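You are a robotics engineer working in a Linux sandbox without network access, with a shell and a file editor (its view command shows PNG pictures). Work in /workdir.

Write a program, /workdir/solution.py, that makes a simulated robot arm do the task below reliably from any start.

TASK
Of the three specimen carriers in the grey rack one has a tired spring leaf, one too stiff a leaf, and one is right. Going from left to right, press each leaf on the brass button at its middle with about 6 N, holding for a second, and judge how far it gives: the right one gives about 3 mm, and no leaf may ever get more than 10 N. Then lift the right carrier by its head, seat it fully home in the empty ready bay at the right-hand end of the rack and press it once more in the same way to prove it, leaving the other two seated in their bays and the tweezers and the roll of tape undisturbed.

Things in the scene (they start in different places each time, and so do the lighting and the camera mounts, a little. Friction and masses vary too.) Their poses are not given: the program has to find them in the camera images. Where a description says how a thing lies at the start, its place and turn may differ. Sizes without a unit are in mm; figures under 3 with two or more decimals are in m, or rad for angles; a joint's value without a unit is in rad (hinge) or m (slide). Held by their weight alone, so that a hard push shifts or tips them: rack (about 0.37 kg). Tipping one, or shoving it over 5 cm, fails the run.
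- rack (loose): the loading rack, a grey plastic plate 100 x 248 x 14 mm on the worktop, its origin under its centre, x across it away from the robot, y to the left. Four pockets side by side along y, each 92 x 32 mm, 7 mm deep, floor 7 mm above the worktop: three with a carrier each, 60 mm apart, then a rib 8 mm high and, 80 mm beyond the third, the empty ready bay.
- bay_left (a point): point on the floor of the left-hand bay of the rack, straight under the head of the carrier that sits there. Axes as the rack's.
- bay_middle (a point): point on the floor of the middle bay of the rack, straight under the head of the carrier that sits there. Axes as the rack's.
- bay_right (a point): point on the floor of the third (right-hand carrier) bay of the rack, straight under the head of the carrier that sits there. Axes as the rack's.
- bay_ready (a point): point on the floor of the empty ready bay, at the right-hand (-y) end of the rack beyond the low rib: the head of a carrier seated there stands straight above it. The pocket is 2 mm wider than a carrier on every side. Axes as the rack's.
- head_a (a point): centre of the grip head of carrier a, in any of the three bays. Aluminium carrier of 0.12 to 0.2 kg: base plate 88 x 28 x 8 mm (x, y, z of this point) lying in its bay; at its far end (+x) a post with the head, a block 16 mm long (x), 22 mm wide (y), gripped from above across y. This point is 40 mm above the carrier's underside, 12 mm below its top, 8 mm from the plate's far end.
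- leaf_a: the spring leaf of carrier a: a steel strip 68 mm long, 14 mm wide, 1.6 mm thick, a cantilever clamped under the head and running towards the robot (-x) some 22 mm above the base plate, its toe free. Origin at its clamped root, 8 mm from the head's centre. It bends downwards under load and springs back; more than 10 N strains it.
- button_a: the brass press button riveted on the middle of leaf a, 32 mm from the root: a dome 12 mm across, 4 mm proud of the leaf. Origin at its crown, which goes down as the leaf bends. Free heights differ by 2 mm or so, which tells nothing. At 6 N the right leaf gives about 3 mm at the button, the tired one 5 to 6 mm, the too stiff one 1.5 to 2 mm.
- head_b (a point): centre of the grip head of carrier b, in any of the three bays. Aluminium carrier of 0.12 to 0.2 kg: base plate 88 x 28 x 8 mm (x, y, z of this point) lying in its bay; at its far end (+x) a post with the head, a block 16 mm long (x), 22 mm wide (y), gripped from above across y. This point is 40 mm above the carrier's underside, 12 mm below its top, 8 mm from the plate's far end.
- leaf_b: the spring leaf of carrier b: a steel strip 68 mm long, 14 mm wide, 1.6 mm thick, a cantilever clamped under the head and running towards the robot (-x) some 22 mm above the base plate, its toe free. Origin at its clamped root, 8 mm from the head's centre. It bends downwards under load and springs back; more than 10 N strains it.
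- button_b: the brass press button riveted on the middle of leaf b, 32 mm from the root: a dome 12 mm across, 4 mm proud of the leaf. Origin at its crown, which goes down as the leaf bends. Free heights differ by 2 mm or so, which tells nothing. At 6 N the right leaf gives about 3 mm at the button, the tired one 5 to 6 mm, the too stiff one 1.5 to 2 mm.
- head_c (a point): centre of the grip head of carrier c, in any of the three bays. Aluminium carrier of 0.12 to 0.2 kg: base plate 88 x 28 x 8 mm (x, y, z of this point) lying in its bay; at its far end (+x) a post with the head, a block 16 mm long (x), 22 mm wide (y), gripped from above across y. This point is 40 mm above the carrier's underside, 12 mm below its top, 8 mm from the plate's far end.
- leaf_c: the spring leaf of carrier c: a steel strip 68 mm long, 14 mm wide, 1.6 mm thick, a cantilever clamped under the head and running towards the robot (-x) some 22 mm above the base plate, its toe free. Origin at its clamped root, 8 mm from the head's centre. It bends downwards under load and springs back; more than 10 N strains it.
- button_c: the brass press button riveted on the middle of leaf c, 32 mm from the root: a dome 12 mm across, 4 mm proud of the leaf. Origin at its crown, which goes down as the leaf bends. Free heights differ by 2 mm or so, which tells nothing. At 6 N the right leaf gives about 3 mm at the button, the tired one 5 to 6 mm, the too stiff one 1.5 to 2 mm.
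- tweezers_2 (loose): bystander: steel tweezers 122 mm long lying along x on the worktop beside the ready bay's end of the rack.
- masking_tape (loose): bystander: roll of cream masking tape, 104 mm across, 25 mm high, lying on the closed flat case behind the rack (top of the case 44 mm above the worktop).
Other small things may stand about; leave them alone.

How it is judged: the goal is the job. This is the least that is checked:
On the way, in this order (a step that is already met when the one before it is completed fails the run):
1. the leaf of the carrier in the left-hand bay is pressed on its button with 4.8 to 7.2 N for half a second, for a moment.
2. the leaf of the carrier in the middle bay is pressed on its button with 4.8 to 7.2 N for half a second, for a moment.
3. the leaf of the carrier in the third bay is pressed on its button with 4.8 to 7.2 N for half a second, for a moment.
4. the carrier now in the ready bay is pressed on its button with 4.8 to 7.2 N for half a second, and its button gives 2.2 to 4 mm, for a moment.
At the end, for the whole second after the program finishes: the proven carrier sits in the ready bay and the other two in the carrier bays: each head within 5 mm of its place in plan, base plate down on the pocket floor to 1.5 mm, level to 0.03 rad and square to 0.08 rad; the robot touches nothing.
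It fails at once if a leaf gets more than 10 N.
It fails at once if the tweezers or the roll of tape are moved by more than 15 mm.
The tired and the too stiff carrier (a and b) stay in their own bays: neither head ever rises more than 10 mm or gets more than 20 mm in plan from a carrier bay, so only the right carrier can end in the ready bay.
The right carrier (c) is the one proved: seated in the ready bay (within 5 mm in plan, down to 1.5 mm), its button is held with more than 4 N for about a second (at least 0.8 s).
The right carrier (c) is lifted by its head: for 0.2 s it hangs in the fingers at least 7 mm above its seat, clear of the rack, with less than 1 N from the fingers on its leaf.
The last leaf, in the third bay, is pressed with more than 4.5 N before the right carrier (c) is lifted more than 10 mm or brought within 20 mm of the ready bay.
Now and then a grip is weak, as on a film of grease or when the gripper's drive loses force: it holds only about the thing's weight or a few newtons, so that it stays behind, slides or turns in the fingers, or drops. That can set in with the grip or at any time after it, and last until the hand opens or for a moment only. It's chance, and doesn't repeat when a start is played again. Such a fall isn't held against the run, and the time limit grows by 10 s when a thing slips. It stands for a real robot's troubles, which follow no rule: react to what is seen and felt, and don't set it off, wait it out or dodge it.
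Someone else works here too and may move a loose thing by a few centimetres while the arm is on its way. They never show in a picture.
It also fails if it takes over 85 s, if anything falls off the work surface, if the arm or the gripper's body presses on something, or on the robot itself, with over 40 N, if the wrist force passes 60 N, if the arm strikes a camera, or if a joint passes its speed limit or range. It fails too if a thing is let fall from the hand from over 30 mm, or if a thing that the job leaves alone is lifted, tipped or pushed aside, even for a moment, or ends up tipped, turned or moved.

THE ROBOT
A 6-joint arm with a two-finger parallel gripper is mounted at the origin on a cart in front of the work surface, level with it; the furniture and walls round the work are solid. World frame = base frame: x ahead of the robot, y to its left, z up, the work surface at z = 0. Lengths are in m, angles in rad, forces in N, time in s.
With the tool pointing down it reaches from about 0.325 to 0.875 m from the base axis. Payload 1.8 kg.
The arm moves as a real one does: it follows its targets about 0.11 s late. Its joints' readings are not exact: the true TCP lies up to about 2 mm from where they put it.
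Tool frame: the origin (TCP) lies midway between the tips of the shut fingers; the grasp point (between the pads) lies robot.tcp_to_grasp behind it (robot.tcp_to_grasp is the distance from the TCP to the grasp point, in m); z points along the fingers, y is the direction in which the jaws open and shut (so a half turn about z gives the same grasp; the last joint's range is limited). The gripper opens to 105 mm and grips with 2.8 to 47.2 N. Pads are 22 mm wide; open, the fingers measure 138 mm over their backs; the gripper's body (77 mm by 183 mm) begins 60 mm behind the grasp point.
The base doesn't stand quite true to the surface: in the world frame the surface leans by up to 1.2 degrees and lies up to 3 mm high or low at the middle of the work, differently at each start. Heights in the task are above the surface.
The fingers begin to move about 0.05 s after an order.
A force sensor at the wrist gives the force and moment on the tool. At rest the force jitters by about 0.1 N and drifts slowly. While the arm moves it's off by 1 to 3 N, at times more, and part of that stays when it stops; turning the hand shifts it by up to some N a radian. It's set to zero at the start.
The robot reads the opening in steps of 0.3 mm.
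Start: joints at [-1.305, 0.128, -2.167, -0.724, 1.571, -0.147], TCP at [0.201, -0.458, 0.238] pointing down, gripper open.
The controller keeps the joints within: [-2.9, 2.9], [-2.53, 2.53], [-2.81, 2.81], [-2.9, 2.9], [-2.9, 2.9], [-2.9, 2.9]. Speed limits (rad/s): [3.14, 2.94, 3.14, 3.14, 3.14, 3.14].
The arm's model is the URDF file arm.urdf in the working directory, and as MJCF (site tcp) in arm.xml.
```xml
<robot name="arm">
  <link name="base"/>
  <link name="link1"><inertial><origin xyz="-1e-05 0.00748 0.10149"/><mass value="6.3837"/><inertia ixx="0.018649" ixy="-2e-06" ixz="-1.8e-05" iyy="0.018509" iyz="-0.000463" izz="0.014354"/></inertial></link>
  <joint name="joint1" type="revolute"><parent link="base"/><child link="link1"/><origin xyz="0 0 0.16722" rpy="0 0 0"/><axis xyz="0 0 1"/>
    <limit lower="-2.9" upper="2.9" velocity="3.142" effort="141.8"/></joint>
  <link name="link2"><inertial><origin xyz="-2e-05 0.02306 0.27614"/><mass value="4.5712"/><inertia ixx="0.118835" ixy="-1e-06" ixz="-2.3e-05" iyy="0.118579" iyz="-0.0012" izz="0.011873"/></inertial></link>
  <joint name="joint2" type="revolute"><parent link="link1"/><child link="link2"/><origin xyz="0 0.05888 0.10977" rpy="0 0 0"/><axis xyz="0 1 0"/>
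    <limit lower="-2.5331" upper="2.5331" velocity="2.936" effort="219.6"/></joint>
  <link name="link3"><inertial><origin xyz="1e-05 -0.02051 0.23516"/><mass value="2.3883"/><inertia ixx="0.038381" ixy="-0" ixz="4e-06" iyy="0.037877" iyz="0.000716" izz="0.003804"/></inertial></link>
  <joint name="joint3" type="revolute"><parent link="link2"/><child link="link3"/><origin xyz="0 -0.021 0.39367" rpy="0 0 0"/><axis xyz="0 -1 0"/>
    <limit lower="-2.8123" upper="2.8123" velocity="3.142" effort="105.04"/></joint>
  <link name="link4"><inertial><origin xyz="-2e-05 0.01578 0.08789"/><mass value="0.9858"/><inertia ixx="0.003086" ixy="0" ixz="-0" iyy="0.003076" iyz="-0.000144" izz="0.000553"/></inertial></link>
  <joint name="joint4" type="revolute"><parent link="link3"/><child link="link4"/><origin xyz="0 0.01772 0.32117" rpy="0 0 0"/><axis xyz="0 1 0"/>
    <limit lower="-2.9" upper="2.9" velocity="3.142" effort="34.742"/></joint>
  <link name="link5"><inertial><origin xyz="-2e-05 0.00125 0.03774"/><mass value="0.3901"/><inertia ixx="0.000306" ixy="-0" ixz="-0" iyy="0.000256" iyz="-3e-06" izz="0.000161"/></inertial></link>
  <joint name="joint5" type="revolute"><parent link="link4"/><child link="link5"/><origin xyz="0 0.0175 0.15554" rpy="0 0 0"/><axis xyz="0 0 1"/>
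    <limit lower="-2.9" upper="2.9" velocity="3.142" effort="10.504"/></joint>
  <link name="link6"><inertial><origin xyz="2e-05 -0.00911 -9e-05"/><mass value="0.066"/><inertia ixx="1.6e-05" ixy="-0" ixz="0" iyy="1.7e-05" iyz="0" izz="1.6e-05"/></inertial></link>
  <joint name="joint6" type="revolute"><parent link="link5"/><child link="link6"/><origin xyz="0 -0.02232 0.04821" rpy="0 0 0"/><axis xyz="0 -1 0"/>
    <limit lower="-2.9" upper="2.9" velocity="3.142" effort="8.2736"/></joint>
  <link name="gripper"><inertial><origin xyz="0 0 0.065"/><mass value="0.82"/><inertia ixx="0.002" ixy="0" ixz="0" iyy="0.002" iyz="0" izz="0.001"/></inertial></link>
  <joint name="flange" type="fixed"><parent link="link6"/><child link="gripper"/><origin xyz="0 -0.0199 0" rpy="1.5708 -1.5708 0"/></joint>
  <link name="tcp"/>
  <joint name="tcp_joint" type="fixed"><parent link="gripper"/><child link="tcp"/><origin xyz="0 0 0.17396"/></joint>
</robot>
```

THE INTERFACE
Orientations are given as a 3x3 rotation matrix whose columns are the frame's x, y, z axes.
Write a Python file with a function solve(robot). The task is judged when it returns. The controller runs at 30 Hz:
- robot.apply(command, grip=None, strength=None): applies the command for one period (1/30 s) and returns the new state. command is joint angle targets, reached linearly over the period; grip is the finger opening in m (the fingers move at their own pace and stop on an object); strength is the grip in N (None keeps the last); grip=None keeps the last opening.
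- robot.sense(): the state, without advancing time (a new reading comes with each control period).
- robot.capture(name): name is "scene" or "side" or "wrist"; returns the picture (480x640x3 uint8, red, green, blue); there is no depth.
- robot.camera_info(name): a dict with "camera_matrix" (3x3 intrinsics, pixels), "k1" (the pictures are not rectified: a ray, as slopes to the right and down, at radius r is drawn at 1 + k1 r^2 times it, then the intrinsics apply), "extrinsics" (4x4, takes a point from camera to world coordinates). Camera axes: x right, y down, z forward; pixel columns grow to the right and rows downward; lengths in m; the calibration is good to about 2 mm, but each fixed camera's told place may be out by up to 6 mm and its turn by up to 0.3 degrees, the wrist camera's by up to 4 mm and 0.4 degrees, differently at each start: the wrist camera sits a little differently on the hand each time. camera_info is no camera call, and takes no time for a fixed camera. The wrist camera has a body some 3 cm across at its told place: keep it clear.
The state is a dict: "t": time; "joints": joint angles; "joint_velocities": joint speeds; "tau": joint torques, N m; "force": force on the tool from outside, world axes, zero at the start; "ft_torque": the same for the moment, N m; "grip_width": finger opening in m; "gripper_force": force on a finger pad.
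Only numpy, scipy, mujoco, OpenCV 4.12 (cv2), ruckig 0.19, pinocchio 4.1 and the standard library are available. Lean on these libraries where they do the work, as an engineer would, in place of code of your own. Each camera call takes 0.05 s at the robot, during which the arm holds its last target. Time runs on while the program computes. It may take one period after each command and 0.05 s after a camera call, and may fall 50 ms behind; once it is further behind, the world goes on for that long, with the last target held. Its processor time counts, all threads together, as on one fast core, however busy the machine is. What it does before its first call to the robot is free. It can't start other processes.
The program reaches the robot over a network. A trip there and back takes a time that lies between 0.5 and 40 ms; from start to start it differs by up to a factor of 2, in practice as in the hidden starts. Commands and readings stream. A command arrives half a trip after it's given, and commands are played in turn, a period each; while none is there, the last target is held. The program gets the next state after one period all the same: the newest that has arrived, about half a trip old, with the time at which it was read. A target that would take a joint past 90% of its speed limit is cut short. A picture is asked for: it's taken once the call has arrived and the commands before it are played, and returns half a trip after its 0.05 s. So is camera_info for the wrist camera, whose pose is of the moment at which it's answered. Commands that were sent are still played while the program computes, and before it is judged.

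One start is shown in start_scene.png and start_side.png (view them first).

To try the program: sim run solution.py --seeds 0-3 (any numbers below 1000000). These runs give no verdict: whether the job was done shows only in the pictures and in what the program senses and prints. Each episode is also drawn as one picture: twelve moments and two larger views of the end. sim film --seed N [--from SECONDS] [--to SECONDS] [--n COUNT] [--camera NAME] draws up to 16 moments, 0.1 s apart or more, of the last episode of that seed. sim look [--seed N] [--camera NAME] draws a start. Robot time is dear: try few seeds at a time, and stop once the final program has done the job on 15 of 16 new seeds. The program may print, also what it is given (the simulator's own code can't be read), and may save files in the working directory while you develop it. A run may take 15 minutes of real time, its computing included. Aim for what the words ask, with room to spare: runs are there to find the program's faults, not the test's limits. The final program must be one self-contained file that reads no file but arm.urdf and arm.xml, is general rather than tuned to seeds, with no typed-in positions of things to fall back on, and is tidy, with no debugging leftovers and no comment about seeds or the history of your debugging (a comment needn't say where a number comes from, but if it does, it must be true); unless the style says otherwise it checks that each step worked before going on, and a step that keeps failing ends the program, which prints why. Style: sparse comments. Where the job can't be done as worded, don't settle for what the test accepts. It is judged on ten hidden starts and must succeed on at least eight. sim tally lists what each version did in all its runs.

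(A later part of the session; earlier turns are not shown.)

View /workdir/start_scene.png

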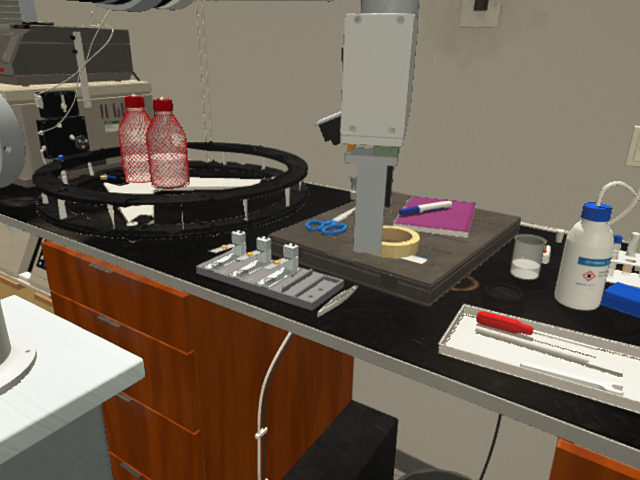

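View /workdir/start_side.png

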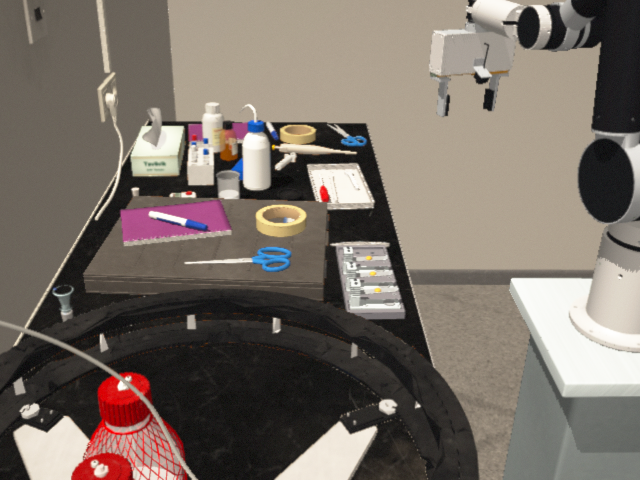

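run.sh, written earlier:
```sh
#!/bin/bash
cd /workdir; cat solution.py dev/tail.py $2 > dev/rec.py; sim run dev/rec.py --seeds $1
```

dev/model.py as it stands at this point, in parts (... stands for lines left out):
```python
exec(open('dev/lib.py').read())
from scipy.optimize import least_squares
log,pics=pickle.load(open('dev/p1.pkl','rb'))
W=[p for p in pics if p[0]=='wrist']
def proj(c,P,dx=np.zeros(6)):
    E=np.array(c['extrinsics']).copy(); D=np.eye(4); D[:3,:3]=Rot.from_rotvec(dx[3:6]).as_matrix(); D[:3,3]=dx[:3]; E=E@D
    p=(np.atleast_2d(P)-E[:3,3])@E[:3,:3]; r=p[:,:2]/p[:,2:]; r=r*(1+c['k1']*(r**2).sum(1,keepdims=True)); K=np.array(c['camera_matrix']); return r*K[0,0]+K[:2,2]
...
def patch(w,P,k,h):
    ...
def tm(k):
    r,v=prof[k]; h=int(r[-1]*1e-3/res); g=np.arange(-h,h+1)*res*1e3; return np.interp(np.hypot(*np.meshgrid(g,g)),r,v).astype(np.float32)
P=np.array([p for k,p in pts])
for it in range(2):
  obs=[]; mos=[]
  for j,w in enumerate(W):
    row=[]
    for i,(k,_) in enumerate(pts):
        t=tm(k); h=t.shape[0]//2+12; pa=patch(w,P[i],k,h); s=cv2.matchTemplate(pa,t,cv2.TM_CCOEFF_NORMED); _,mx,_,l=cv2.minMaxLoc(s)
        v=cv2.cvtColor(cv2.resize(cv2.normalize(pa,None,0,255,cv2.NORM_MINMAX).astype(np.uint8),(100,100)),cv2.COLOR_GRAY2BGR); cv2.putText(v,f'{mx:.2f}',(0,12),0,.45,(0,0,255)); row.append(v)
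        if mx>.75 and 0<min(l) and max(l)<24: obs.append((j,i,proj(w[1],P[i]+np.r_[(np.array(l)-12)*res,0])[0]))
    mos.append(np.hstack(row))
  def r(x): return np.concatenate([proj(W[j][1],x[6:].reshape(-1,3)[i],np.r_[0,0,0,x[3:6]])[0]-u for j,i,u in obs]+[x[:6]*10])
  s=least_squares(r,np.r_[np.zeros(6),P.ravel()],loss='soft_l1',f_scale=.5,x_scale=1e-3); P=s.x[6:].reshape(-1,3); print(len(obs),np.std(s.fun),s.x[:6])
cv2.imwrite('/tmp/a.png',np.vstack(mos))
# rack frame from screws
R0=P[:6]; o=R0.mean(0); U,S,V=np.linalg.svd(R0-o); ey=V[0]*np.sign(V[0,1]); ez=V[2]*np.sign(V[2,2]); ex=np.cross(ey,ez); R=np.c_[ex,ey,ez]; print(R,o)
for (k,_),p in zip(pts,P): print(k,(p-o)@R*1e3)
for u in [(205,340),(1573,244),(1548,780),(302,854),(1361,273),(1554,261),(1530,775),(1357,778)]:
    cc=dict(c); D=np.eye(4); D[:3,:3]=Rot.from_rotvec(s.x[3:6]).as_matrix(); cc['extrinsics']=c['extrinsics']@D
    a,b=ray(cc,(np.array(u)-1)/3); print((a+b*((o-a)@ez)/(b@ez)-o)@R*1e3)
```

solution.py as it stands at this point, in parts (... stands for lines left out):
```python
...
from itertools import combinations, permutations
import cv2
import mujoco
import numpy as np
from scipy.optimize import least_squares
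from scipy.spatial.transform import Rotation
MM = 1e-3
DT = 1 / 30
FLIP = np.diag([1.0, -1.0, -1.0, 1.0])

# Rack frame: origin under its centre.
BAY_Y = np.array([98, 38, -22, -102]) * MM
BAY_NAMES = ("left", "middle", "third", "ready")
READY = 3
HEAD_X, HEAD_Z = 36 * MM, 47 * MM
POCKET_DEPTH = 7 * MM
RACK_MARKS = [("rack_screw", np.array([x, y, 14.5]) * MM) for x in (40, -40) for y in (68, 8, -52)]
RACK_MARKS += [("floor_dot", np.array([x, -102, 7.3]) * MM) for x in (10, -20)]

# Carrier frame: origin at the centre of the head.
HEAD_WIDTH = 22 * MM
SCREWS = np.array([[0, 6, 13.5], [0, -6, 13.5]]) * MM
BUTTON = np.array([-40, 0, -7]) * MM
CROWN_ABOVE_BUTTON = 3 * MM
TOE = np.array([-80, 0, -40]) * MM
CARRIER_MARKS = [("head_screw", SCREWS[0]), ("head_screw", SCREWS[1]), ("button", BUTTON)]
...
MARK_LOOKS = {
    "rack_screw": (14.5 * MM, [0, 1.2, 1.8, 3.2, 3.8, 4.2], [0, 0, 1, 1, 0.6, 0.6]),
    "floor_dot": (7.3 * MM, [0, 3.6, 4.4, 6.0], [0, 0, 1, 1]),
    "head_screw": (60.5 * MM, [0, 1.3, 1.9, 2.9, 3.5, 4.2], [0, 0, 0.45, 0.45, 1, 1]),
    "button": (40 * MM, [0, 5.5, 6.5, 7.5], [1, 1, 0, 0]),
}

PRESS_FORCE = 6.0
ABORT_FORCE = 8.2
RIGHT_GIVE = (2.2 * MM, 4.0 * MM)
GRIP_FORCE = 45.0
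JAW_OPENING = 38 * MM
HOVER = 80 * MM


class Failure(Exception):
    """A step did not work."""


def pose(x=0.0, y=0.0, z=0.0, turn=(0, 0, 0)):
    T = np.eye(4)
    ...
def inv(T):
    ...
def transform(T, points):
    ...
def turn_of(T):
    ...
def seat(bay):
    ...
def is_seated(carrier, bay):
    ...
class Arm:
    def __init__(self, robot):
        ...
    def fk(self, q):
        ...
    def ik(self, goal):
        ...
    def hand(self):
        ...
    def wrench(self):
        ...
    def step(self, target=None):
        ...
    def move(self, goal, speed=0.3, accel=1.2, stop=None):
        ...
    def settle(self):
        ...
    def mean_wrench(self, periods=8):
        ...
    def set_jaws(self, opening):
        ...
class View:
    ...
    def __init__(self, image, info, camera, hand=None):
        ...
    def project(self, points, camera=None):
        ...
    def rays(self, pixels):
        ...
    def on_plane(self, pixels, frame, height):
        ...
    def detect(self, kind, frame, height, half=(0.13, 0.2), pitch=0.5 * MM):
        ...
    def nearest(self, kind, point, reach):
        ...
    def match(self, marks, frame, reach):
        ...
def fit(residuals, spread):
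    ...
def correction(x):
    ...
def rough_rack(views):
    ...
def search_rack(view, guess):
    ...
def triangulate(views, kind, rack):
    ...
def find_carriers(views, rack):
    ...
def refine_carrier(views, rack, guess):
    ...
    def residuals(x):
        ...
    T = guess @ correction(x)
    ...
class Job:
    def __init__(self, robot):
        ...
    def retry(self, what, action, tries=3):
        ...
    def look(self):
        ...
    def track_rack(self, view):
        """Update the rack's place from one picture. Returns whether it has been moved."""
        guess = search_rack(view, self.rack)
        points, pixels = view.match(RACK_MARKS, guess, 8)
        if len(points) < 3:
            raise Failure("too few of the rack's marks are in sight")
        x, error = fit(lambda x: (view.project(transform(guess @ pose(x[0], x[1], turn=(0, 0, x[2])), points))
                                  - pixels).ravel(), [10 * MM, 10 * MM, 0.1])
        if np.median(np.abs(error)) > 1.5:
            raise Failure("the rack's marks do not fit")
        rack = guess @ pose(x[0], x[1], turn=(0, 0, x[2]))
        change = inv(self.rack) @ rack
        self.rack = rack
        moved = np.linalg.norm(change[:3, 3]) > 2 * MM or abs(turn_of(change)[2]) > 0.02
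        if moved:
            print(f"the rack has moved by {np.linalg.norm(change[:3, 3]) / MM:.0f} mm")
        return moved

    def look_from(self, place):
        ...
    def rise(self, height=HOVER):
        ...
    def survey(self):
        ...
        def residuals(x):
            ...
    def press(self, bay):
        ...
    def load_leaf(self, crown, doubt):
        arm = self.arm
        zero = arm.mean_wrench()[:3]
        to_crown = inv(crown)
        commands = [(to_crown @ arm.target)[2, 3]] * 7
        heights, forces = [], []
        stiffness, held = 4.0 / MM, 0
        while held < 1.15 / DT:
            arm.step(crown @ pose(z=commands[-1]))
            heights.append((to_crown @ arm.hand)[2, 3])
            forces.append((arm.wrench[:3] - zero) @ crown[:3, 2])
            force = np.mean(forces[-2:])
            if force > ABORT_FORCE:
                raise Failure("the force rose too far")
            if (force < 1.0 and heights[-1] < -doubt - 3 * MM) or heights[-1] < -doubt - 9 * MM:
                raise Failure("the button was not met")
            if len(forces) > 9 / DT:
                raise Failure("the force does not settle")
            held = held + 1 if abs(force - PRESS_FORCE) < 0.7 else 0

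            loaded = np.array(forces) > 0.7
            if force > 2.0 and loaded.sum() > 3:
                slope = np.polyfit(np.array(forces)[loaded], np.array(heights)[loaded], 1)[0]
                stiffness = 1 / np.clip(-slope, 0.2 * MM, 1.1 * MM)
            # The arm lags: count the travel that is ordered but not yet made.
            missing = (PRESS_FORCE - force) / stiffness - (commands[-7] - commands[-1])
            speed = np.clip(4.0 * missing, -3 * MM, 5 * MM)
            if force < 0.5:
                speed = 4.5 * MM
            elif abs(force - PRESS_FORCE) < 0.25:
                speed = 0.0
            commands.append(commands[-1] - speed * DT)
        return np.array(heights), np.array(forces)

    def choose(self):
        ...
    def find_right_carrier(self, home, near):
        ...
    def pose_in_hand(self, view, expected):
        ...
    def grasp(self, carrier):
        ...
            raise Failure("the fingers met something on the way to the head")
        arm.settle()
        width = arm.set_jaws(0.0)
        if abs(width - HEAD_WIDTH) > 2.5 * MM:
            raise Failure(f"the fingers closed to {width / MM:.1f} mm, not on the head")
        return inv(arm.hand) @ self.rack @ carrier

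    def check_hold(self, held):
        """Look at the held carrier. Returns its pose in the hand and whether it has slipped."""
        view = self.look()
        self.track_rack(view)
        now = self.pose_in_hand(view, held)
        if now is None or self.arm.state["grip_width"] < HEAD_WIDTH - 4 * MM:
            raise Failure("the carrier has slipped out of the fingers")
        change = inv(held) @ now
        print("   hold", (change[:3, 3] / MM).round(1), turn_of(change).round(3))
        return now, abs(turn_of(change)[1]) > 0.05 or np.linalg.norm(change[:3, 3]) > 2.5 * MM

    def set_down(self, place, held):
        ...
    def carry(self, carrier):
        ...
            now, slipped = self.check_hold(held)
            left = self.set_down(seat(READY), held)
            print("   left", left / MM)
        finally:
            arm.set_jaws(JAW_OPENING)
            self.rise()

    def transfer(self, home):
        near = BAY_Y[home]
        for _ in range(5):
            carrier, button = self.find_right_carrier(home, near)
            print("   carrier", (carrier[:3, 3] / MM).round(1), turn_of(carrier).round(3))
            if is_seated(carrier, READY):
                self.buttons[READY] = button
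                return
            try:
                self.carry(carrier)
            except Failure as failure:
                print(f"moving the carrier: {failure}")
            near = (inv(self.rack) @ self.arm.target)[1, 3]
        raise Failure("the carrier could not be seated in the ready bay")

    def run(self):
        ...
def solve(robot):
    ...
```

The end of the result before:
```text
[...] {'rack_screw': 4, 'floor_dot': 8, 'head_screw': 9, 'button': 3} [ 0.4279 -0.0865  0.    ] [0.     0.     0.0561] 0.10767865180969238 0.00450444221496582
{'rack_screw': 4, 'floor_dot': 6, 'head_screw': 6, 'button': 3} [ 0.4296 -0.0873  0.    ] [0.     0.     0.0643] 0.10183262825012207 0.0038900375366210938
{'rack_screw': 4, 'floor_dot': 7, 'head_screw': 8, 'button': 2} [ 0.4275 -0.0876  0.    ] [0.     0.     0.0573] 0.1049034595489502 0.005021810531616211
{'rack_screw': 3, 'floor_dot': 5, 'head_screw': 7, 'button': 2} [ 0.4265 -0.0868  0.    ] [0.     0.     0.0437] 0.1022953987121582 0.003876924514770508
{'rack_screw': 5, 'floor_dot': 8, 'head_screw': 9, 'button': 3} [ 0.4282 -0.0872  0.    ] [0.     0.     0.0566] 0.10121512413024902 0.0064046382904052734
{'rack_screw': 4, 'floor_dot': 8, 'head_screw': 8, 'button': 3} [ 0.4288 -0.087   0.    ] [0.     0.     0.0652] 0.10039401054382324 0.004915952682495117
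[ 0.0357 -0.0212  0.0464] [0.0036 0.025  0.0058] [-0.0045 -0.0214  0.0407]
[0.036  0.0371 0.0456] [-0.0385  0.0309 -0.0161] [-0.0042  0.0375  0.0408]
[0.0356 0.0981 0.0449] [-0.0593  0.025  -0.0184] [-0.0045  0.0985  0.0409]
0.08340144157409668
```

```bash
cd /workdir; dev/run.sh 1
```

```text
seed 1: ran (47.08 s, 0.91 s of it while the program computed)
  peaks (forces smoothed over 0.04 s; joint_speed as a share of its limit): {'wrist_N': 6.57, 'joint_speed': 0.64}
  printed:
    [7.2]    BA [ 4.5 -0.8 -0.2  5.9 -7.3 15.9] rms 0.80 p85 1.19 n 28
    [14.4]    contact -0.28 peak 6.05 dur 4.6
    [15.0] left bay: gives 5.74 mm, held at 5.8 N
    [20.7]    contact 0.20 peak 6.07 dur 3.3
    [21.3] middle bay: gives 3.31 mm, held at 5.8 N
    [27.0]    contact -0.44 peak 6.00 dur 3.2
    [27.5] third bay: gives 2.01 mm, held at 5.7 N
    [27.5] the right carrier is in the middle bay
    [29.7]    carrier [34.9 37.  46.9] [-0.006  0.007  0.001]
    [33.5]    hold [-1.4 -0.1 -1.2] [0.    0.029 0.002]
    [37.1] moving the carrier: too few of the rack's marks are in sight
    [39.2]    carrier [  37.4 -104.    46.5] [-0.003 -0.001  0.012]
    [44.8]    contact 0.21 peak 5.96 dur 3.3
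    [45.3] ready bay: gives 3.33 mm, held at 5.8 N
    [45.3] done: the right carrier is seated in the ready bay and proven
    rec 218417
seed 1 drawn, picture: /workdir/pics/film_3_1.png
1 run
```

```bash
cd /workdir; cat > dev/show.py <<'E'
import sys; exec(open('dev/lib.py').read())
log,pics,info=pickle.load(open(f'dev/rec_{sys.argv[1]}.pkl','rb'))
a,b=(float(sys.argv[2]),float(sys.argv[3])) if len(sys.argv)>2 else (0,999)
log=[l for l in log if a<=l[1]['t']<=b]
t=[l[1]['t'] for l in log]
P=np.array([fk(l[1]['joints'])[:3,3] for l in log]);C=np.array([fk(l[0])[:3,3] for l in log])
plot(t,[('F',[l[1]['force'] for l in log]),('M',[l[1]['ft_torque'] for l in log]),('z',np.clip(np.c_[P[:,2],C[:,2]],0,.12)*1e3),('err',np.clip(P-C,-.002,.002)*1e3),('grip',[[l[1]['grip_width']*1e3,l[1]['gripper_force']] for l in log])],H=220)
I=[]
for n,im,s in pics:
    if n=='wrist' and a<=s['t']<=b:
        im=im[...,::-1].copy(); cv2.putText(im,'%.1f'%s['t'],(5,25),0,.8,(0,255,0),2); I.append(im)
I=I[:12]
while len(I)%3: I.append(I[0]*0)
cv2.imwrite('/tmp/a.png',np.vstack([np.hstack(I[i:i+3]) for i in range(0,len(I),3)]))
E
python3 dev/show.py 218417 20 47
```

View /tmp/a.png

View /tmp/p.png

View /workdir/pics/film_3_1.png

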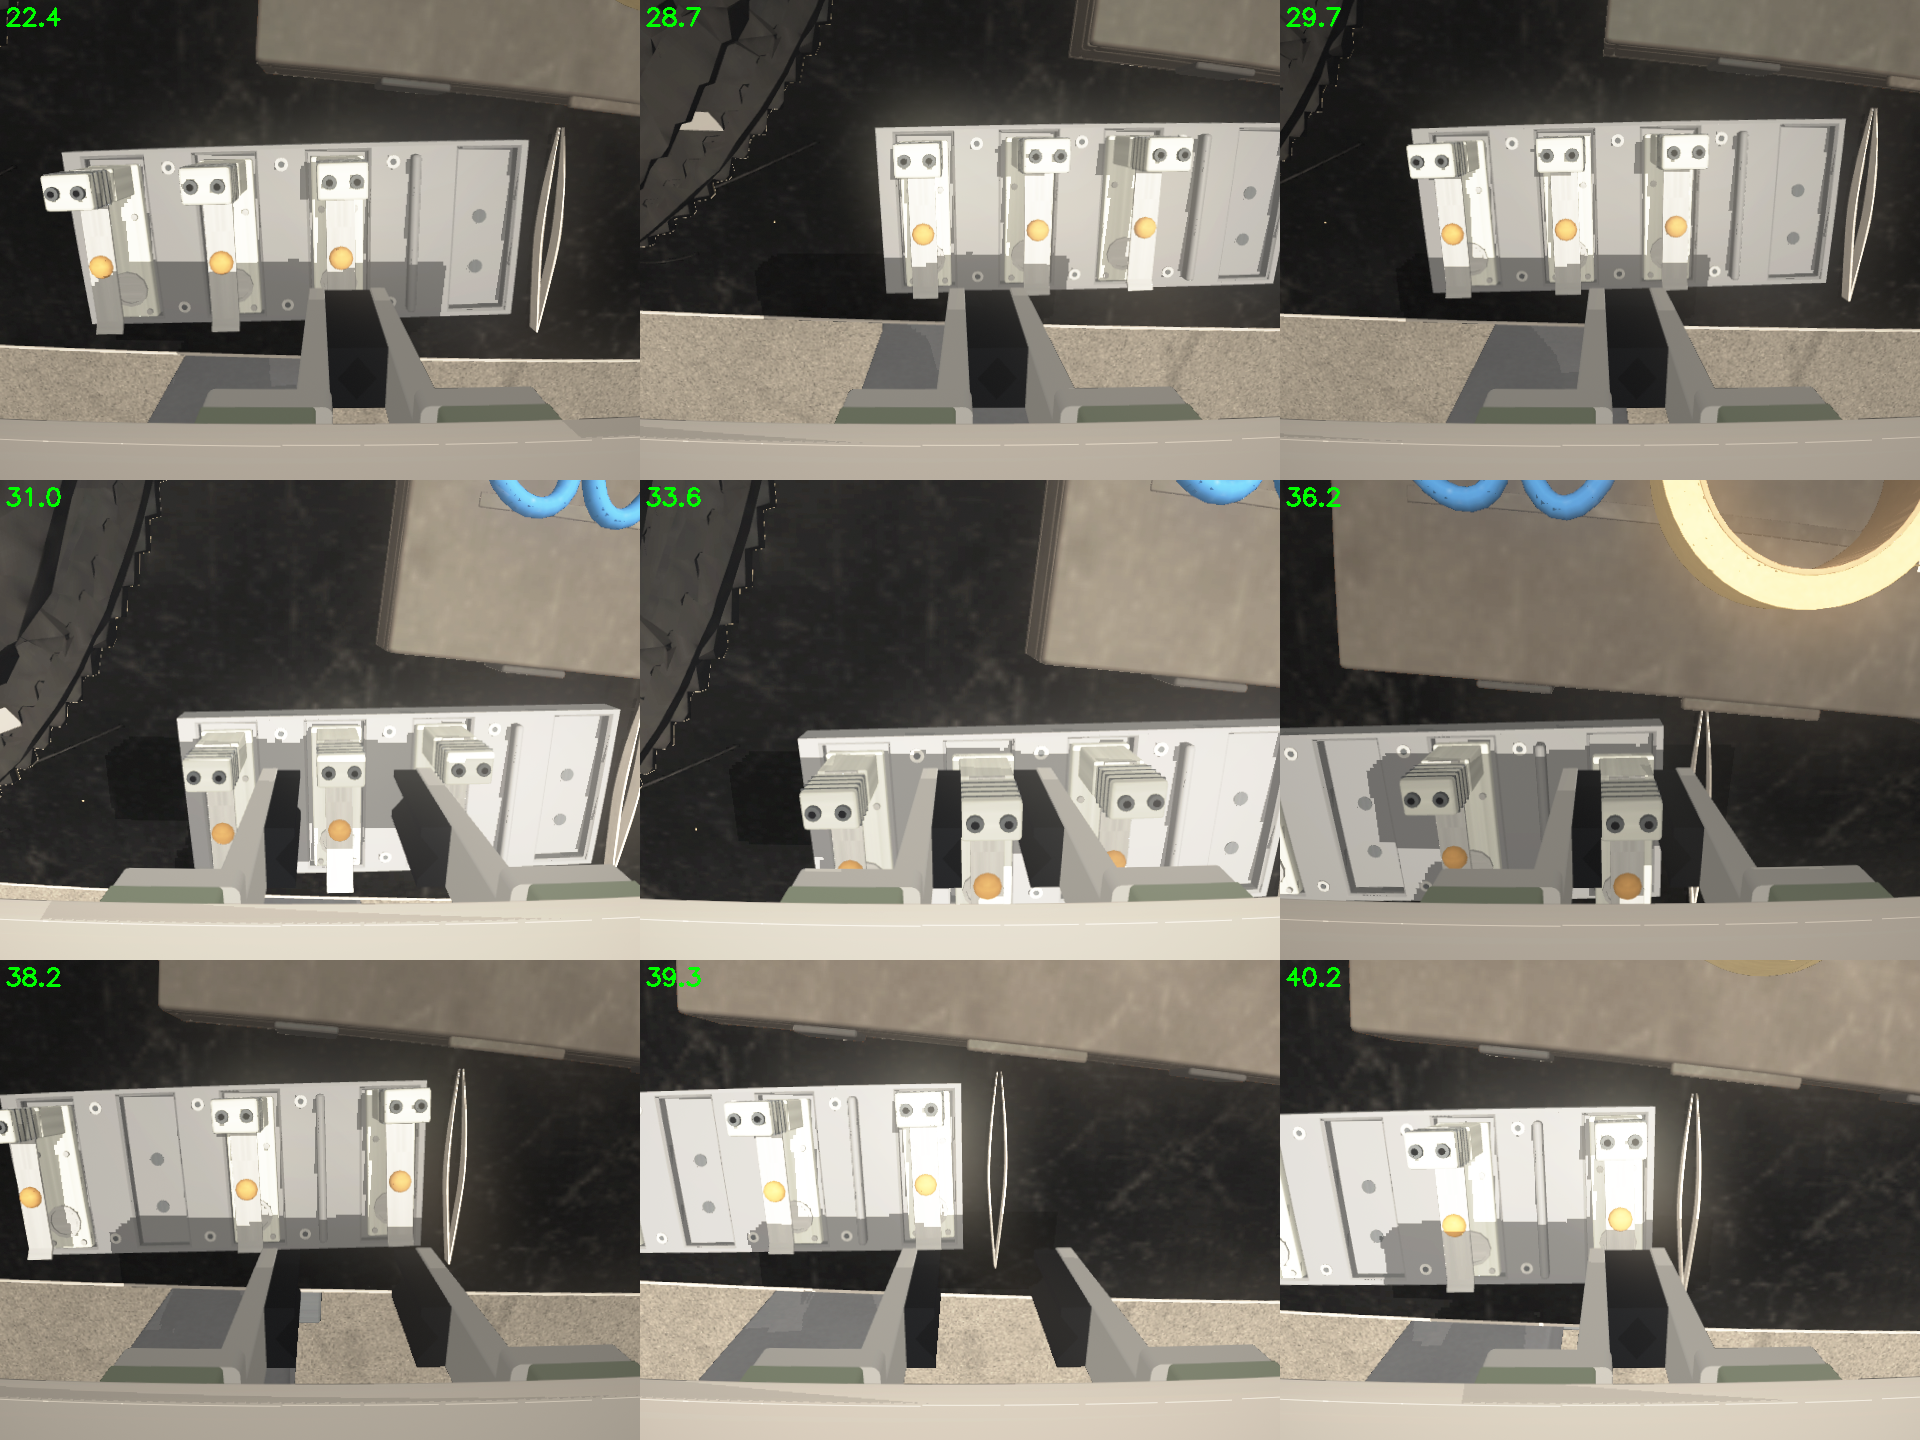

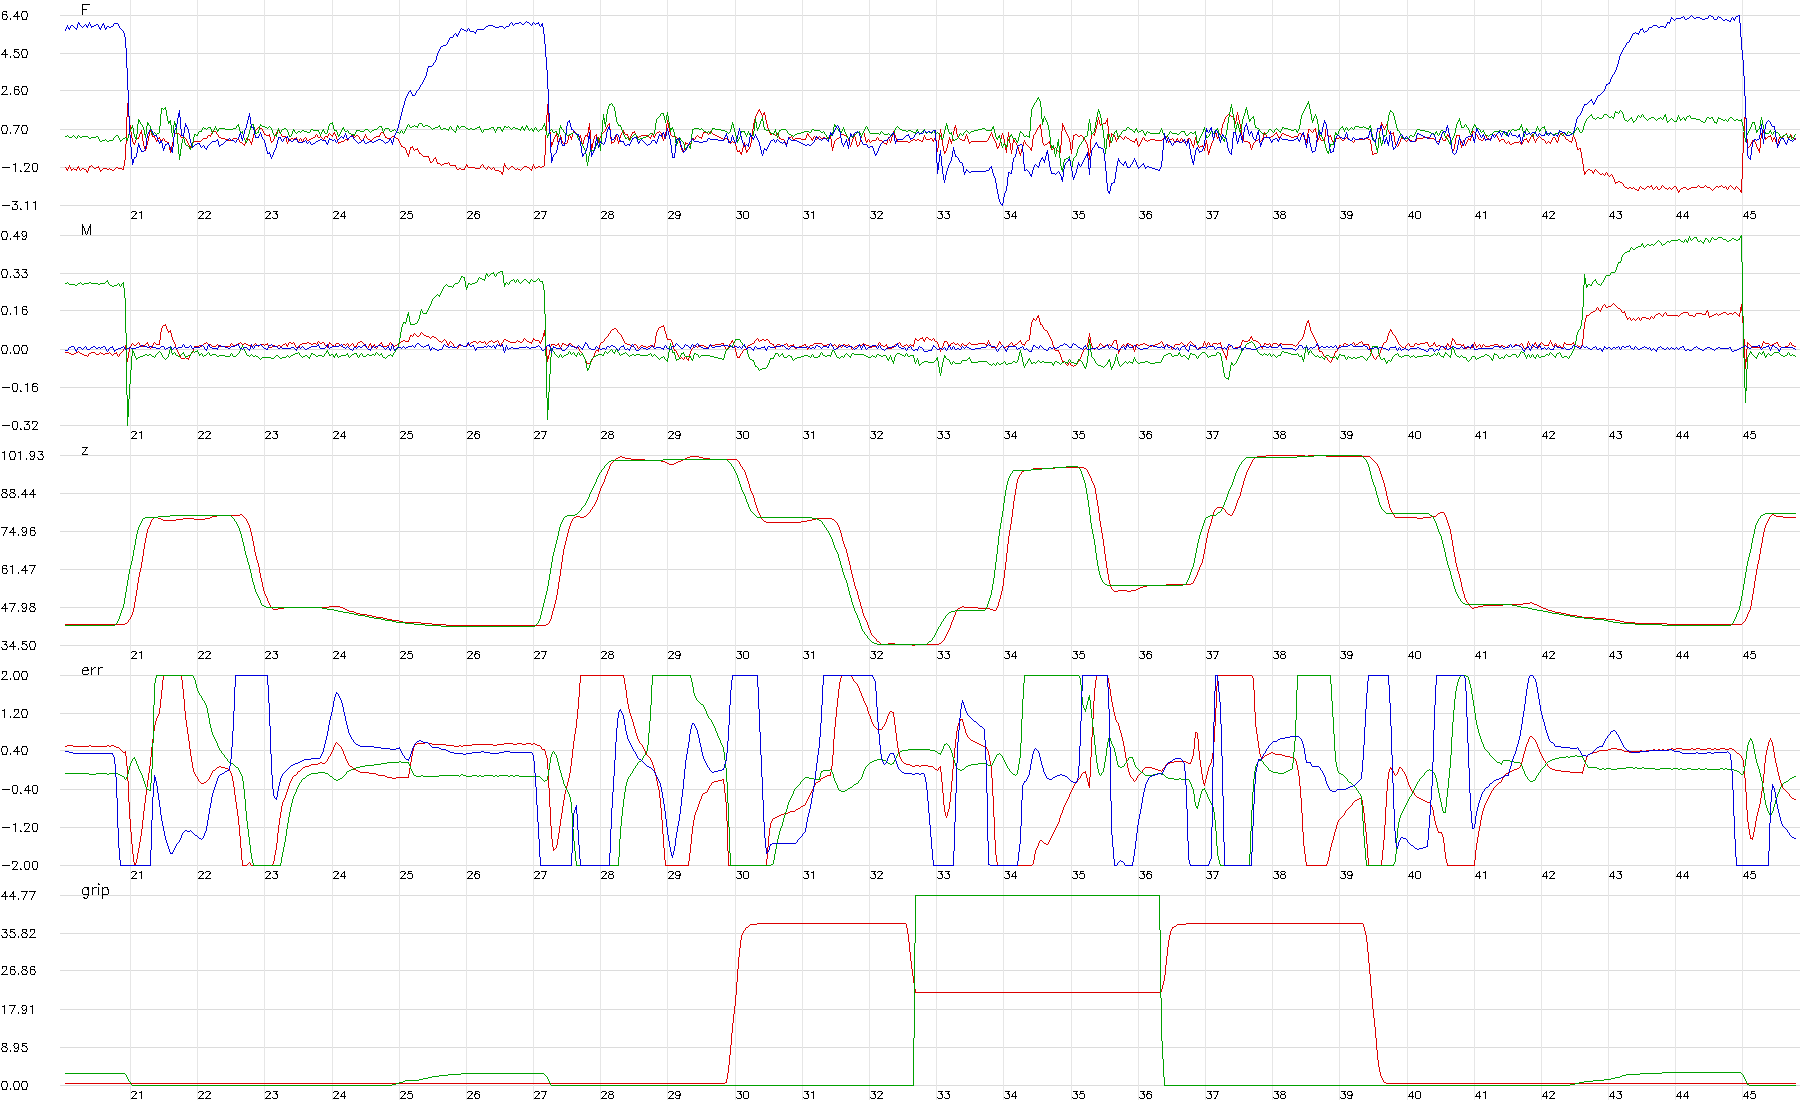

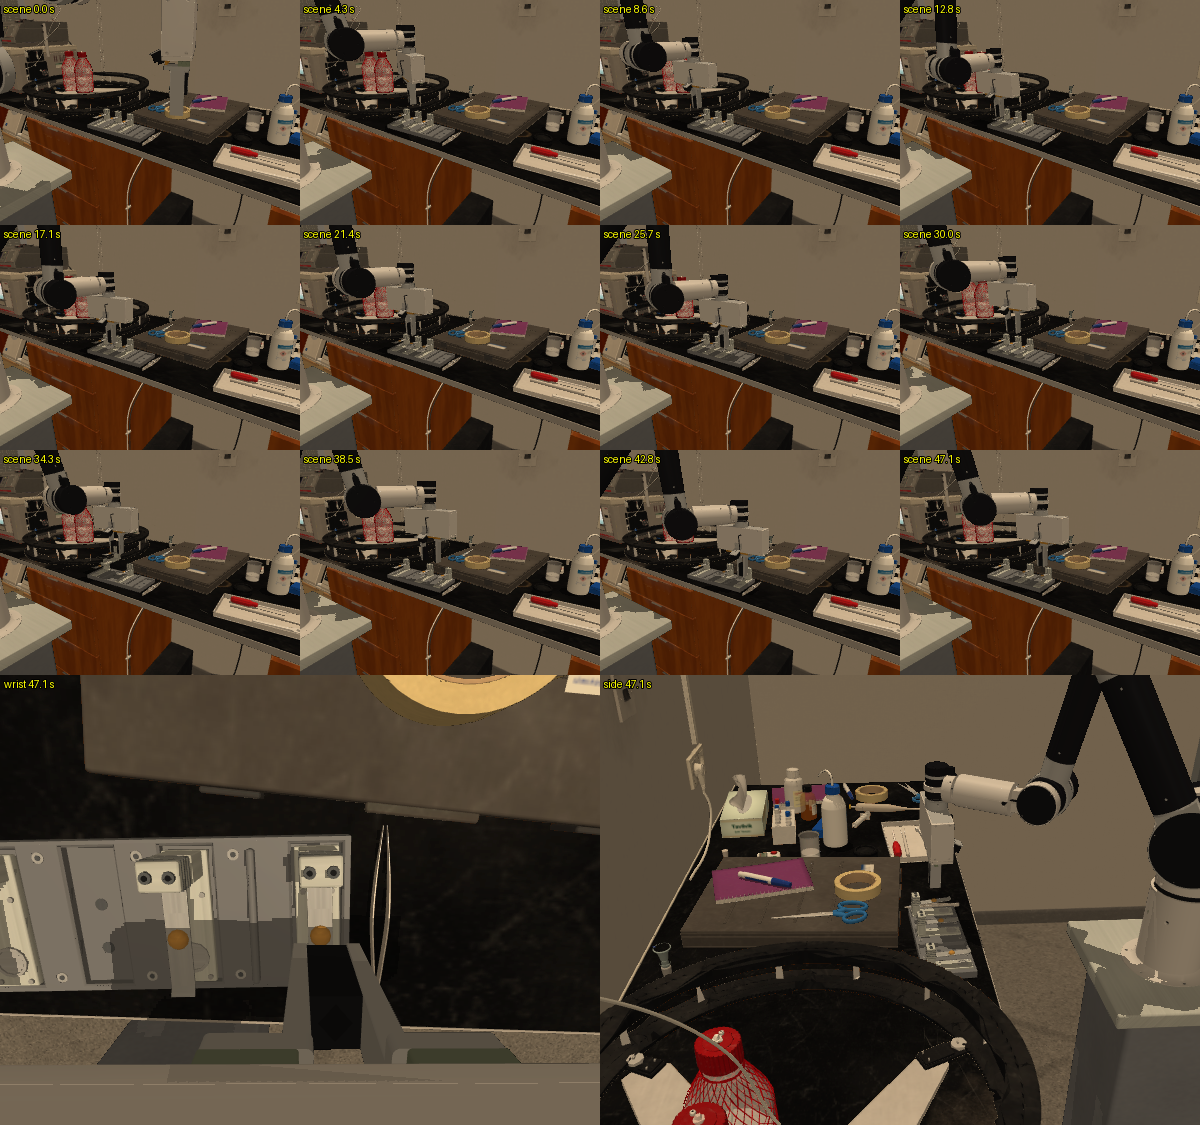

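```bash
cd /workdir; cat > dev/ba.py <<'E'
import sys,time,pickle; sys.path.insert(0,'.')
from solution import *
import solution as S
np.set_printoptions(precision=3,suppress=True,linewidth=160)
class Fake:
    def __init__(s,st): s.st=st
    def sense(s): return s.st
def load(tag,n=99):
    log,pics,info=pickle.load(open(f'dev/rec_{tag}.pkl','rb'))
    arm=Arm(Fake(pics[0][2])); mount=inv(arm.hand)@info['wrist']['extrinsics']
    R=rough_rack([View(p[1],info[p[0]],np.array(info[p[0]]['extrinsics'])) for p in pics[:2]])
    V=[]
    for nme,im,s in [p for p in pics if p[0]=='wrist'][:n]:
        h=arm.fk(s['joints']); v=View(im,info['wrist'],h@mount,h); v.q=s['joints']; v.s=s
        v.marks={k:v.detect(k,R,l[0]) for k,l in MARK_LOOKS.items()}; R=search_rack(v,R); v.seen=v.match(RACK_MARKS,R,10); v.R=R; V.append(v)
    return arm,mount,R,V
if __name__=='__main__':
  arm,mount,R,V=load(sys.argv[1],int(sys.argv[2]))
  K0=V[0].K.copy(); k0=V[0].k1; M=np.array([p for k,p in RACK_MARKS]); nm=len(M)
  for v in V: v.idx=[np.linalg.norm(M-p,axis=1).argmin() for p in v.seen[0]]; print(abs(v.s['joint_velocities']).max(),end=' ')
  print()
  for name,(a,b,c,e) in dict(base=(0,0,0,0),intr=(1,0,0,0),joints=(0,1,0,0),pts=(0,0,1,0),intr_j=(1,1,0,0),allp=(1,1,1,0),free=(0,0,0,1),freeI=(1,0,0,1)).items():
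    def res(x):
        out=[]
        for i,v in enumerate(V):
            v.K=K0.copy(); v.K[[0,1],[0,1]]*=1+x[12]; v.K[:2,2]+=x[13:15]; v.k1=k0+x[15]
            out.append((v.project(transform(R@correction(x[:6]),(M+x[22:22+3*nm].reshape(-1,3))[v.idx]),arm.fk(v.q+x[16:22])@correction(x[22+3*nm+6*i:][:6])@mount@correction(x[6:12]))-v.seen[1]).ravel())
        return np.concatenate(out)
    x,er=fit(res,np.r_[[.01]*3,.02,.02,.1,[.003]*3,[.01]*3,np.array([.01,4,4,.02])*a,np.full(6,.003*b),np.full(3*nm,.0005*c),np.full(6*len(V),.001*e)])
    print(name,'rms %.2f'%er.std(),'rack',x[:6]*1e3,'mount',x[6:12]*1e3,'\n    intr',x[12:16],'dq',x[16:22]*1e3)
    if c: print((M+x[22:22+3*nm].reshape(-1,3))*1e3)
    if e: print(x[22+3*nm:].reshape(-1,6)*1e3)
E
python3 dev/ba.py 218417 12
```

```text
0.0031976697611468693 0.0030471676484606753 0.004506031973803878 0.0033301537328963575 0.0031625219096826744 0.004075704416620557 0.004264195017484283 0.0036301980505946962 0.003949021530181814 0.004636475890531842 0.003860630536472262 0.0021454999809536373 
base rms 0.82 rack [ 4.589 -3.456  0.421 -6.387 28.849 -2.687] mount [ 3.658 -1.525 -0.019  3.368 -4.065 12.907] 
    intr [0. 0. 0. 0.] dq [0. 0. 0. 0. 0. 0.]
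intr rms 0.73 rack [  4.682  -3.641   6.649 -17.687  37.174  -2.151] mount [  4.838   1.     -3.556 -12.185   8.225  14.404] 
    intr [-0.013  7.091  8.075  0.008] dq [0. 0. 0. 0. 0. 0.]
joints rms 0.81 rack [ 5.175 -1.595  3.188 -8.284 26.089  0.023] mount [ 1.93  -1.643 -1.798  1.384  2.241 11.033] 
    intr [ 0. -0.  0. -0.] dq [ 0.012 -3.18  -2.245 -0.778  5.708  0.919]
pts rms 0.14 rack [ 4.65  -3.484 -1.257  2.398 17.28  -2.506] mount [ 4.027 -1.189  1.997  6.189 -5.522 11.894] 
    intr [-0. -0. -0. -0.] dq [-0.  0. -0.  0. -0. -0.]
[[  39.861   68.177   14.575]
 [  40.281    8.147   14.437]
 [  40.702  -50.956   14.487]
 [ -40.134   67.581   14.463]
 [ -39.741    7.536   14.519]
 [ -39.385  -51.591   14.585]
 [   9.043 -102.186    7.334]
 [ -20.989 -102.431    7.198]]
intr_j rms 0.69 rack [  7.731  -4.319   6.052 -25.415  36.733  -1.773] mount [  5.048  -0.565  -1.859 -18.658  13.739  14.279] 
    intr [-0.011  9.62   9.66   0.003] dq [ 0.092 -2.13   3.145 -0.99   2.025  0.974]
allp rms 0.11 rack [ 4.604 -1.829  0.949  0.302 18.236 -0.024] mount [ 2.787 -0.977  0.042  3.672 -0.255  9.987] 
    intr [-0.001  0.318  0.46   0.001] dq [ 0.025  0.002 -1.577 -0.707  4.257  0.953]
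[[  39.844   68.113   14.538]
 [  40.26     8.087   14.44 ]
 [  40.689  -50.975   14.55 ]
 [ -40.164   67.571   14.395]
 [ -39.692    7.502   14.638]
 [ -39.362  -51.58    14.575]
 [   9.051 -102.102    7.288]
 [ -20.941 -102.339    7.179]]
free rms 0.74 rack [  4.484  -3.268   0.614 -18.976  28.648   3.404] mount [ 1.294 -1.279 -0.206  3.185  4.492  9.614] 
    intr [0. 0. 0. 0.] dq [-0. -0.  0.  0.  0. -0.]
[[ 0.274  0.499  0.143  0.169 -0.056 -0.38 ]
 [ 0.099  0.074 -0.156 -0.057  0.216  0.261]
 [ 0.448  0.143  0.099 -0.149  0.04  -0.484]
 [-0.289 -0.461 -0.04   0.266 -0.034  0.595]
 [-0.406  0.61   0.399 -0.292 -0.023 -0.836]
 [ 0.099 -0.089 -0.048 -0.189  0.068  0.942]
 [ 0.145 -0.166  0.003  0.048 -0.054 -0.41 ]
 [-0.106  0.429  0.125 -0.359 -0.006  0.907]
 [-0.138  0.139  0.183 -0.093 -0.076 -0.643]
 [ 0.033  0.205  0.293  0.329 -0.479  0.445]
 [-0.577 -1.218 -1.082  0.335 -0.199  0.386]
 [ 0.558 -0.503 -0.094 -0.048  0.612 -0.83 ]]
freeI rms 0.62 rack [  4.971  -3.191   0.641 -24.261  35.342   3.496] mount [  5.169   2.621   0.495 -16.846  11.917  10.9  ] 
    intr [-0.007 10.036 15.767 -0.001] dq [-0. -0. -0. -0. -0.  0.]
[[-0.875 -0.536  0.475  0.037  0.109 -0.001]
 [-0.358 -0.178  0.47  -0.086  0.193  1.521]
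 [ 0.154 -0.483  0.892 -0.241 -0.003 -0.225]
 [ 0.006 -0.11   0.13   0.264 -0.02   0.283]
 [-0.109  1.227  0.198 -0.15  -0.066 -1.911]
 [ 0.239  0.185 -0.346 -0.201  0.165  0.102]
 [ 0.336 -0.001 -0.096 -0.022 -0.071 -0.082]
 [-0.231  0.442 -0.104 -0.204  0.138  0.163]
 [-0.205  0.069  0.185 -0.029 -0.025 -0.286]
 [ 0.005  0.434 -0.376  0.284 -0.325  0.024]
 [-0.184 -0.274 -1.688  0.361 -0.164  0.269]
 [ 1.001 -1.167 -0.1   -0.06   0.141 -0.199]]
```

```bash
cd /workdir; cat > dev/edit1.py <<'E'
s=open('solution.py').read()
def rep(a,b):
    global s
    assert s.count(a)==1,a
    s=s.replace(a,b)
rep('for y in (68, 8, -52)]','for y in (68, 8, -51)]')
rep('''np.array([x, -102, 7.3]) * MM) for x in (10, -20)]''','''np.array([x * MM, y, 7.3 * MM])) for x in (8, -22) for y in BAY_Y]''')
rep('''        if len(points) < 3:
            raise Failure("too few of the rack's marks are in sight")
        x, error = fit(lambda''','''        if len(points) < 3:
            raise Failure("too few of the rack's marks are in sight")
        x, error = fit(lambda''')
rep('GRIP_FORCE = 45.0\n','GRIP_FORCE = 45.0\nPIVOT_GRIP = 8.0\n')
rep('abs(force - PRESS_FORCE) < 0.7','abs(force - PRESS_FORCE) < 0.6')
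rep('abs(force - PRESS_FORCE) < 0.25','abs(force - PRESS_FORCE) < 0.15')
a=s.index('    def check_hold'); b=s.index('    def transfer')
s=s[:a]+'''    def check_hold(self, held, first_seen):
        """Look at the rack and the held carrier. Returns how far the carrier has slipped, or None."""
        view = self.look()
        try:
            self.track_rack(view)
        except Failure as failure:
            print(f"keeping the rack's last place: {failure}")
        now = self.pose_in_hand(view, held)
        if now is None or self.arm.state["grip_width"] < HEAD_WIDTH - 8 * MM:
            raise Failure("the carrier has slipped out of the fingers")
        slip = inv(first_seen) @ now
        print("   hold", (slip[:3, 3] / MM).round(1), turn_of(slip).round(3))
        if abs(turn_of(slip)[1]) < 0.03 and np.linalg.norm(slip[:3, 3]) < 1.5 * MM:
            return None
        print(f"the carrier has turned by {turn_of(slip)[1]:.2f} rad and slid by {-slip[2, 3] / MM:.1f} mm")
        return slip

    def lower(self, goal, height):
        """Creep down to a hand pose until the load bears. Returns the height left over."""
        arm = self.arm
        arm.move(goal @ pose(z=height), accel=0.6)
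        arm.settle()
        zero = arm.mean_wrench(5)
        pushes = [0.0]
        while np.mean(pushes[-2:]) < 3.5 and height > -3 * MM:
            height -= (10 if height > 1.5 * MM else 4) * MM * DT
            arm.step(goal @ pose(z=height))
            pushes.append((arm.wrench - zero)[:3] @ goal[:3, 2])
        arm.settle()
        print("   left %.1f push %.1f" % ((inv(goal) @ arm.hand)[2, 3] / MM, (arm.wrench - zero)[2]))
        return (inv(goal) @ arm.hand)[2, 3]

    def set_down_slipped(self, place, held, slip):
        """Land the drooping toe first, then let the carrier pivot level between the pads."""
        arm = self.arm
        droop = min(turn_of(slip)[1], 0.0)

        def hand_pose(pitch):
            head = transform(pose(*TOE, turn=(0, pitch, 0)), -TOE)
            return self.rack @ place @ pose(*(head - slip[:3, 3])) @ inv(held)

        touch = hand_pose(droop)
        above = np.clip((inv(touch) @ arm.target)[2, 3], 0, POCKET_DEPTH + 5 * MM)
        arm.move(touch @ pose(z=above), speed=0.1)
        arm.settle()
        zero = arm.mean_wrench(3)
        arm.strength = PIVOT_GRIP
        path = [hand_pose(pitch) for pitch in np.linspace(droop, 0, int(-droop / 0.15) + 2)]
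        for goal in path + [path[-1] @ pose(z=-2 * MM)]:
            if not arm.move(goal, speed=0.05, stop=lambda: np.linalg.norm((arm.wrench - zero)[:3]) > 7):
                break
        arm.settle()

    def carry(self, carrier):
        """Take the carrier by its head from where it stands and put it down in the ready bay."""
        arm = self.arm
        held = self.grasp(carrier)
        first_seen = self.pose_in_hand(self.look(), held)
        if first_seen is None:
            raise Failure("the head is not seen between the fingers")
        print("   first", ((inv(held) @ first_seen)[:3, 3] / MM).round(1), turn_of(inv(held) @ first_seen).round(3))
        arm.move(pose(z=12 * MM) @ arm.target, accel=0.3)
        slip = self.check_hold(held, first_seen)
        if slip is not None:
            self.set_down_slipped(carrier, held, slip)
            raise Failure("the grip is too weak")

        over_carriers = carrier[1, 3] > BAY_Y[2] + 20 * MM
        height = max(HEAD_Z + (62 if over_carriers else 24) * MM, carrier[2, 3] + 15 * MM)
        above_bay = pose(HEAD_X, BAY_Y[READY], height) @ inv(held)
        arm.move(self.rack @ pose(*carrier[:2, 3], height, turn=(0, 0, turn_of(carrier)[2])) @ inv(held))
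        for _ in range(2):
            arm.move(self.rack @ above_bay)
            slip = self.check_hold(held, first_seen)
            arm.move(self.rack @ above_bay)
            if slip is not None:
                self.set_down_slipped(seat(READY), held, slip)
                return
            if self.lower(self.rack @ seat(READY) @ inv(held), POCKET_DEPTH + 3 * MM) < 1.5 * MM:
                return
            print("the carrier bears before it is home")

'''+s[b:]
rep('''                print(f"moving the carrier: {failure}")
''','''                print(f"moving the carrier: {failure}")
            self.arm.set_jaws(JAW_OPENING)
            self.rise()
''')
open('solution.py','w').write(s)
E
python3 dev/edit1.py; dev/run.sh 2-5
```

```text
seed 2: ran (40.81 s, 0.6 s of it while the program computed)
  peaks (forces smoothed over 0.04 s; joint_speed as a share of its limit): {'wrist_N': 14.06, 'joint_speed': 0.63}
  printed:
    [6.2]    BA [  1.4  -2.1  -0.8   4.6 -10.2   7.6] rms 0.11 p85 0.16 n 21
    [12.5]    contact 0.48 peak 6.06 dur 4.2
    [13.1] left bay: gives 3.29 mm, held at 5.9 N
    [19.1]    contact -0.04 peak 6.05 dur 3.7
    [19.6] middle bay: gives 5.60 mm, held at 5.9 N
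    [24.9]    contact -0.39 peak 6.09 dur 3.1
    [25.5] third bay: gives 1.93 mm, held at 5.9 N
    [25.5] the right carrier is in the left bay
    [27.9]    carrier [34.4 99.3 45.9] [0.015 0.008 0.   ]
    [31.0]    first [-0.6 -0.7 -3.5] [ 0.    -0.085 -0.003]
    [31.9] keeping the rack's last place: too few of the rack's marks are in sight
    [31.9]    hold [ 0. -0.  0.] [0. 0. 0.]
    [34.0]    hold [-0.6  0.2  1.5] [-0.     0.116 -0.005]
    [34.0] the carrier has turned by 0.12 rad and slid by -1.5 mm
    [39.2] stopped: too few of the rack's marks are in sight
    rec 220168
seed 3: ran (10.99 s, 0.46 s of it while the program computed)
  peaks (forces smoothed over 0.04 s; joint_speed as a share of its limit): {'wrist_N': 1.06, 'joint_speed': 0.63}
  printed:
    [6.2]    BA [ 1.6  0.9 -0.1  5.5 -7.2 16.6] rms 0.10 p85 0.15 n 14
    [7.3] pressing in the left bay: too few of the rack's marks are in sight
    [7.7] pressing in the left bay: the wrist camera does not find the rack
    [8.2] pressing in the left bay: the wrist camera does not find the rack
    [8.2] judging the leaves: pressing in the left bay failed 3 times
    [8.6] pressing in the left bay: the wrist camera does not find the rack
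    [9.0] pressing in the left bay: the wrist camera does not find the rack
    [9.4] pressing in the left bay: the wrist camera does not find the rack
    [9.4] judging the leaves: pressing in the left bay failed 3 times
    [9.4] stopped: judging the leaves failed 2 times
    rec 219770
seed 4: ran (48.51 s, 0.97 s of it while the program computed)
  peaks (forces smoothed over 0.04 s; joint_speed as a share of its limit): {'wrist_N': 6.26, 'joint_speed': 0.64}
  printed:
    [6.9]    BA [ 2.2  1.6  0.4  6.  -9.1 15.4] rms 0.16 p85 0.20 n 28
    [13.4]    contact 3.07 peak 6.12 dur 3.9
    [14.0] left bay: gives 5.62 mm, held at 5.9 N
    [19.9]    contact 0.20 peak 6.07 dur 3.4
    [20.5] middle bay: gives 3.33 mm, held at 5.9 N
    [26.2]    contact -0.36 peak 5.97 dur 3.5
    [26.8] third bay: gives 2.05 mm, held at 5.8 N
    [26.8] the right carrier is in the middle bay
    [29.0]    carrier [35.9 38.7 45.7] [0.004 0.01  0.002]
    [32.1]    first [-1.2 -0.7 -3. ] [ 0.     0.018 -0.003]
    [33.0]    hold [-0. -0. -0.] [-0.    -0.001  0.   ]
    [34.7]    hold [0. 0. 0.] [-0. -0.  0.]
    [37.6]    left 0.7 push 7.8
    [40.6]    carrier [  36.  -102.5   46.7] [-0.     0.005 -0.002]
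    [46.2]    contact 0.43 peak 6.02 dur 3.4
    [46.8] ready bay: gives 3.08 mm, held at 5.9 N
    [46.8] done: the right carrier is seated in the ready bay and proven
    rec 220266
seed 5: ran (48.03 s, 0.89 s of it while the program computed)
  peaks (forces smoothed over 0.04 s; joint_speed as a share of its limit): {'wrist_N': 6.44, 'joint_speed': 0.64}
  printed:
    [7.0]    BA [ 0.6  3.   0.5  2.8 -8.1  9. ] rms 0.09 p85 0.12 n 27
    [13.3]    contact 1.07 peak 6.02 dur 3.8
    [13.8] left bay: gives 2.01 mm, held at 5.8 N
    [20.0]    contact 0.11 peak 6.05 dur 3.6
    [20.6] middle bay: gives 5.31 mm, held at 5.9 N
    [26.1]    contact 0.15 peak 6.09 dur 3.3
    [26.6] third bay: gives 3.34 mm, held at 5.9 N
    [26.6] the right carrier is in the third bay
    [28.6]    carrier [ 35.  -20.3  44.7] [-0.008  0.015 -0.   ]
    [31.9]    first [-0.4 -1.  -2.3] [ 0.    -0.125 -0.001]
    [32.8] keeping the rack's last place: too few of the rack's marks are in sight
    [32.8]    hold [-0.  0.  0.] [ 0. -0.  0.]
    [34.2]    hold [-0.  0.  0.] [ 0. -0.  0.]
    [37.3]    left -1.6 push 7.1
    [40.3]    carrier [  36.8 -103.    46.7] [0.012 0.003 0.003]
    [45.8]    contact 0.73 peak 6.15 dur 3.2
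    [46.3] ready bay: gives 3.22 mm, held at 5.8 N
    [46.3] done: the right carrier is seated in the ready bay and proven
    rec 220246
seed 2 drawn, picture: /workdir/pics/film_7_2.png
seed 3 drawn, picture: /workdir/pics/film_7_3.png
seed 4 drawn, picture: /workdir/pics/film_7_4.png
seed 5 drawn, picture: /workdir/pics/film_7_5.png
4 run
```

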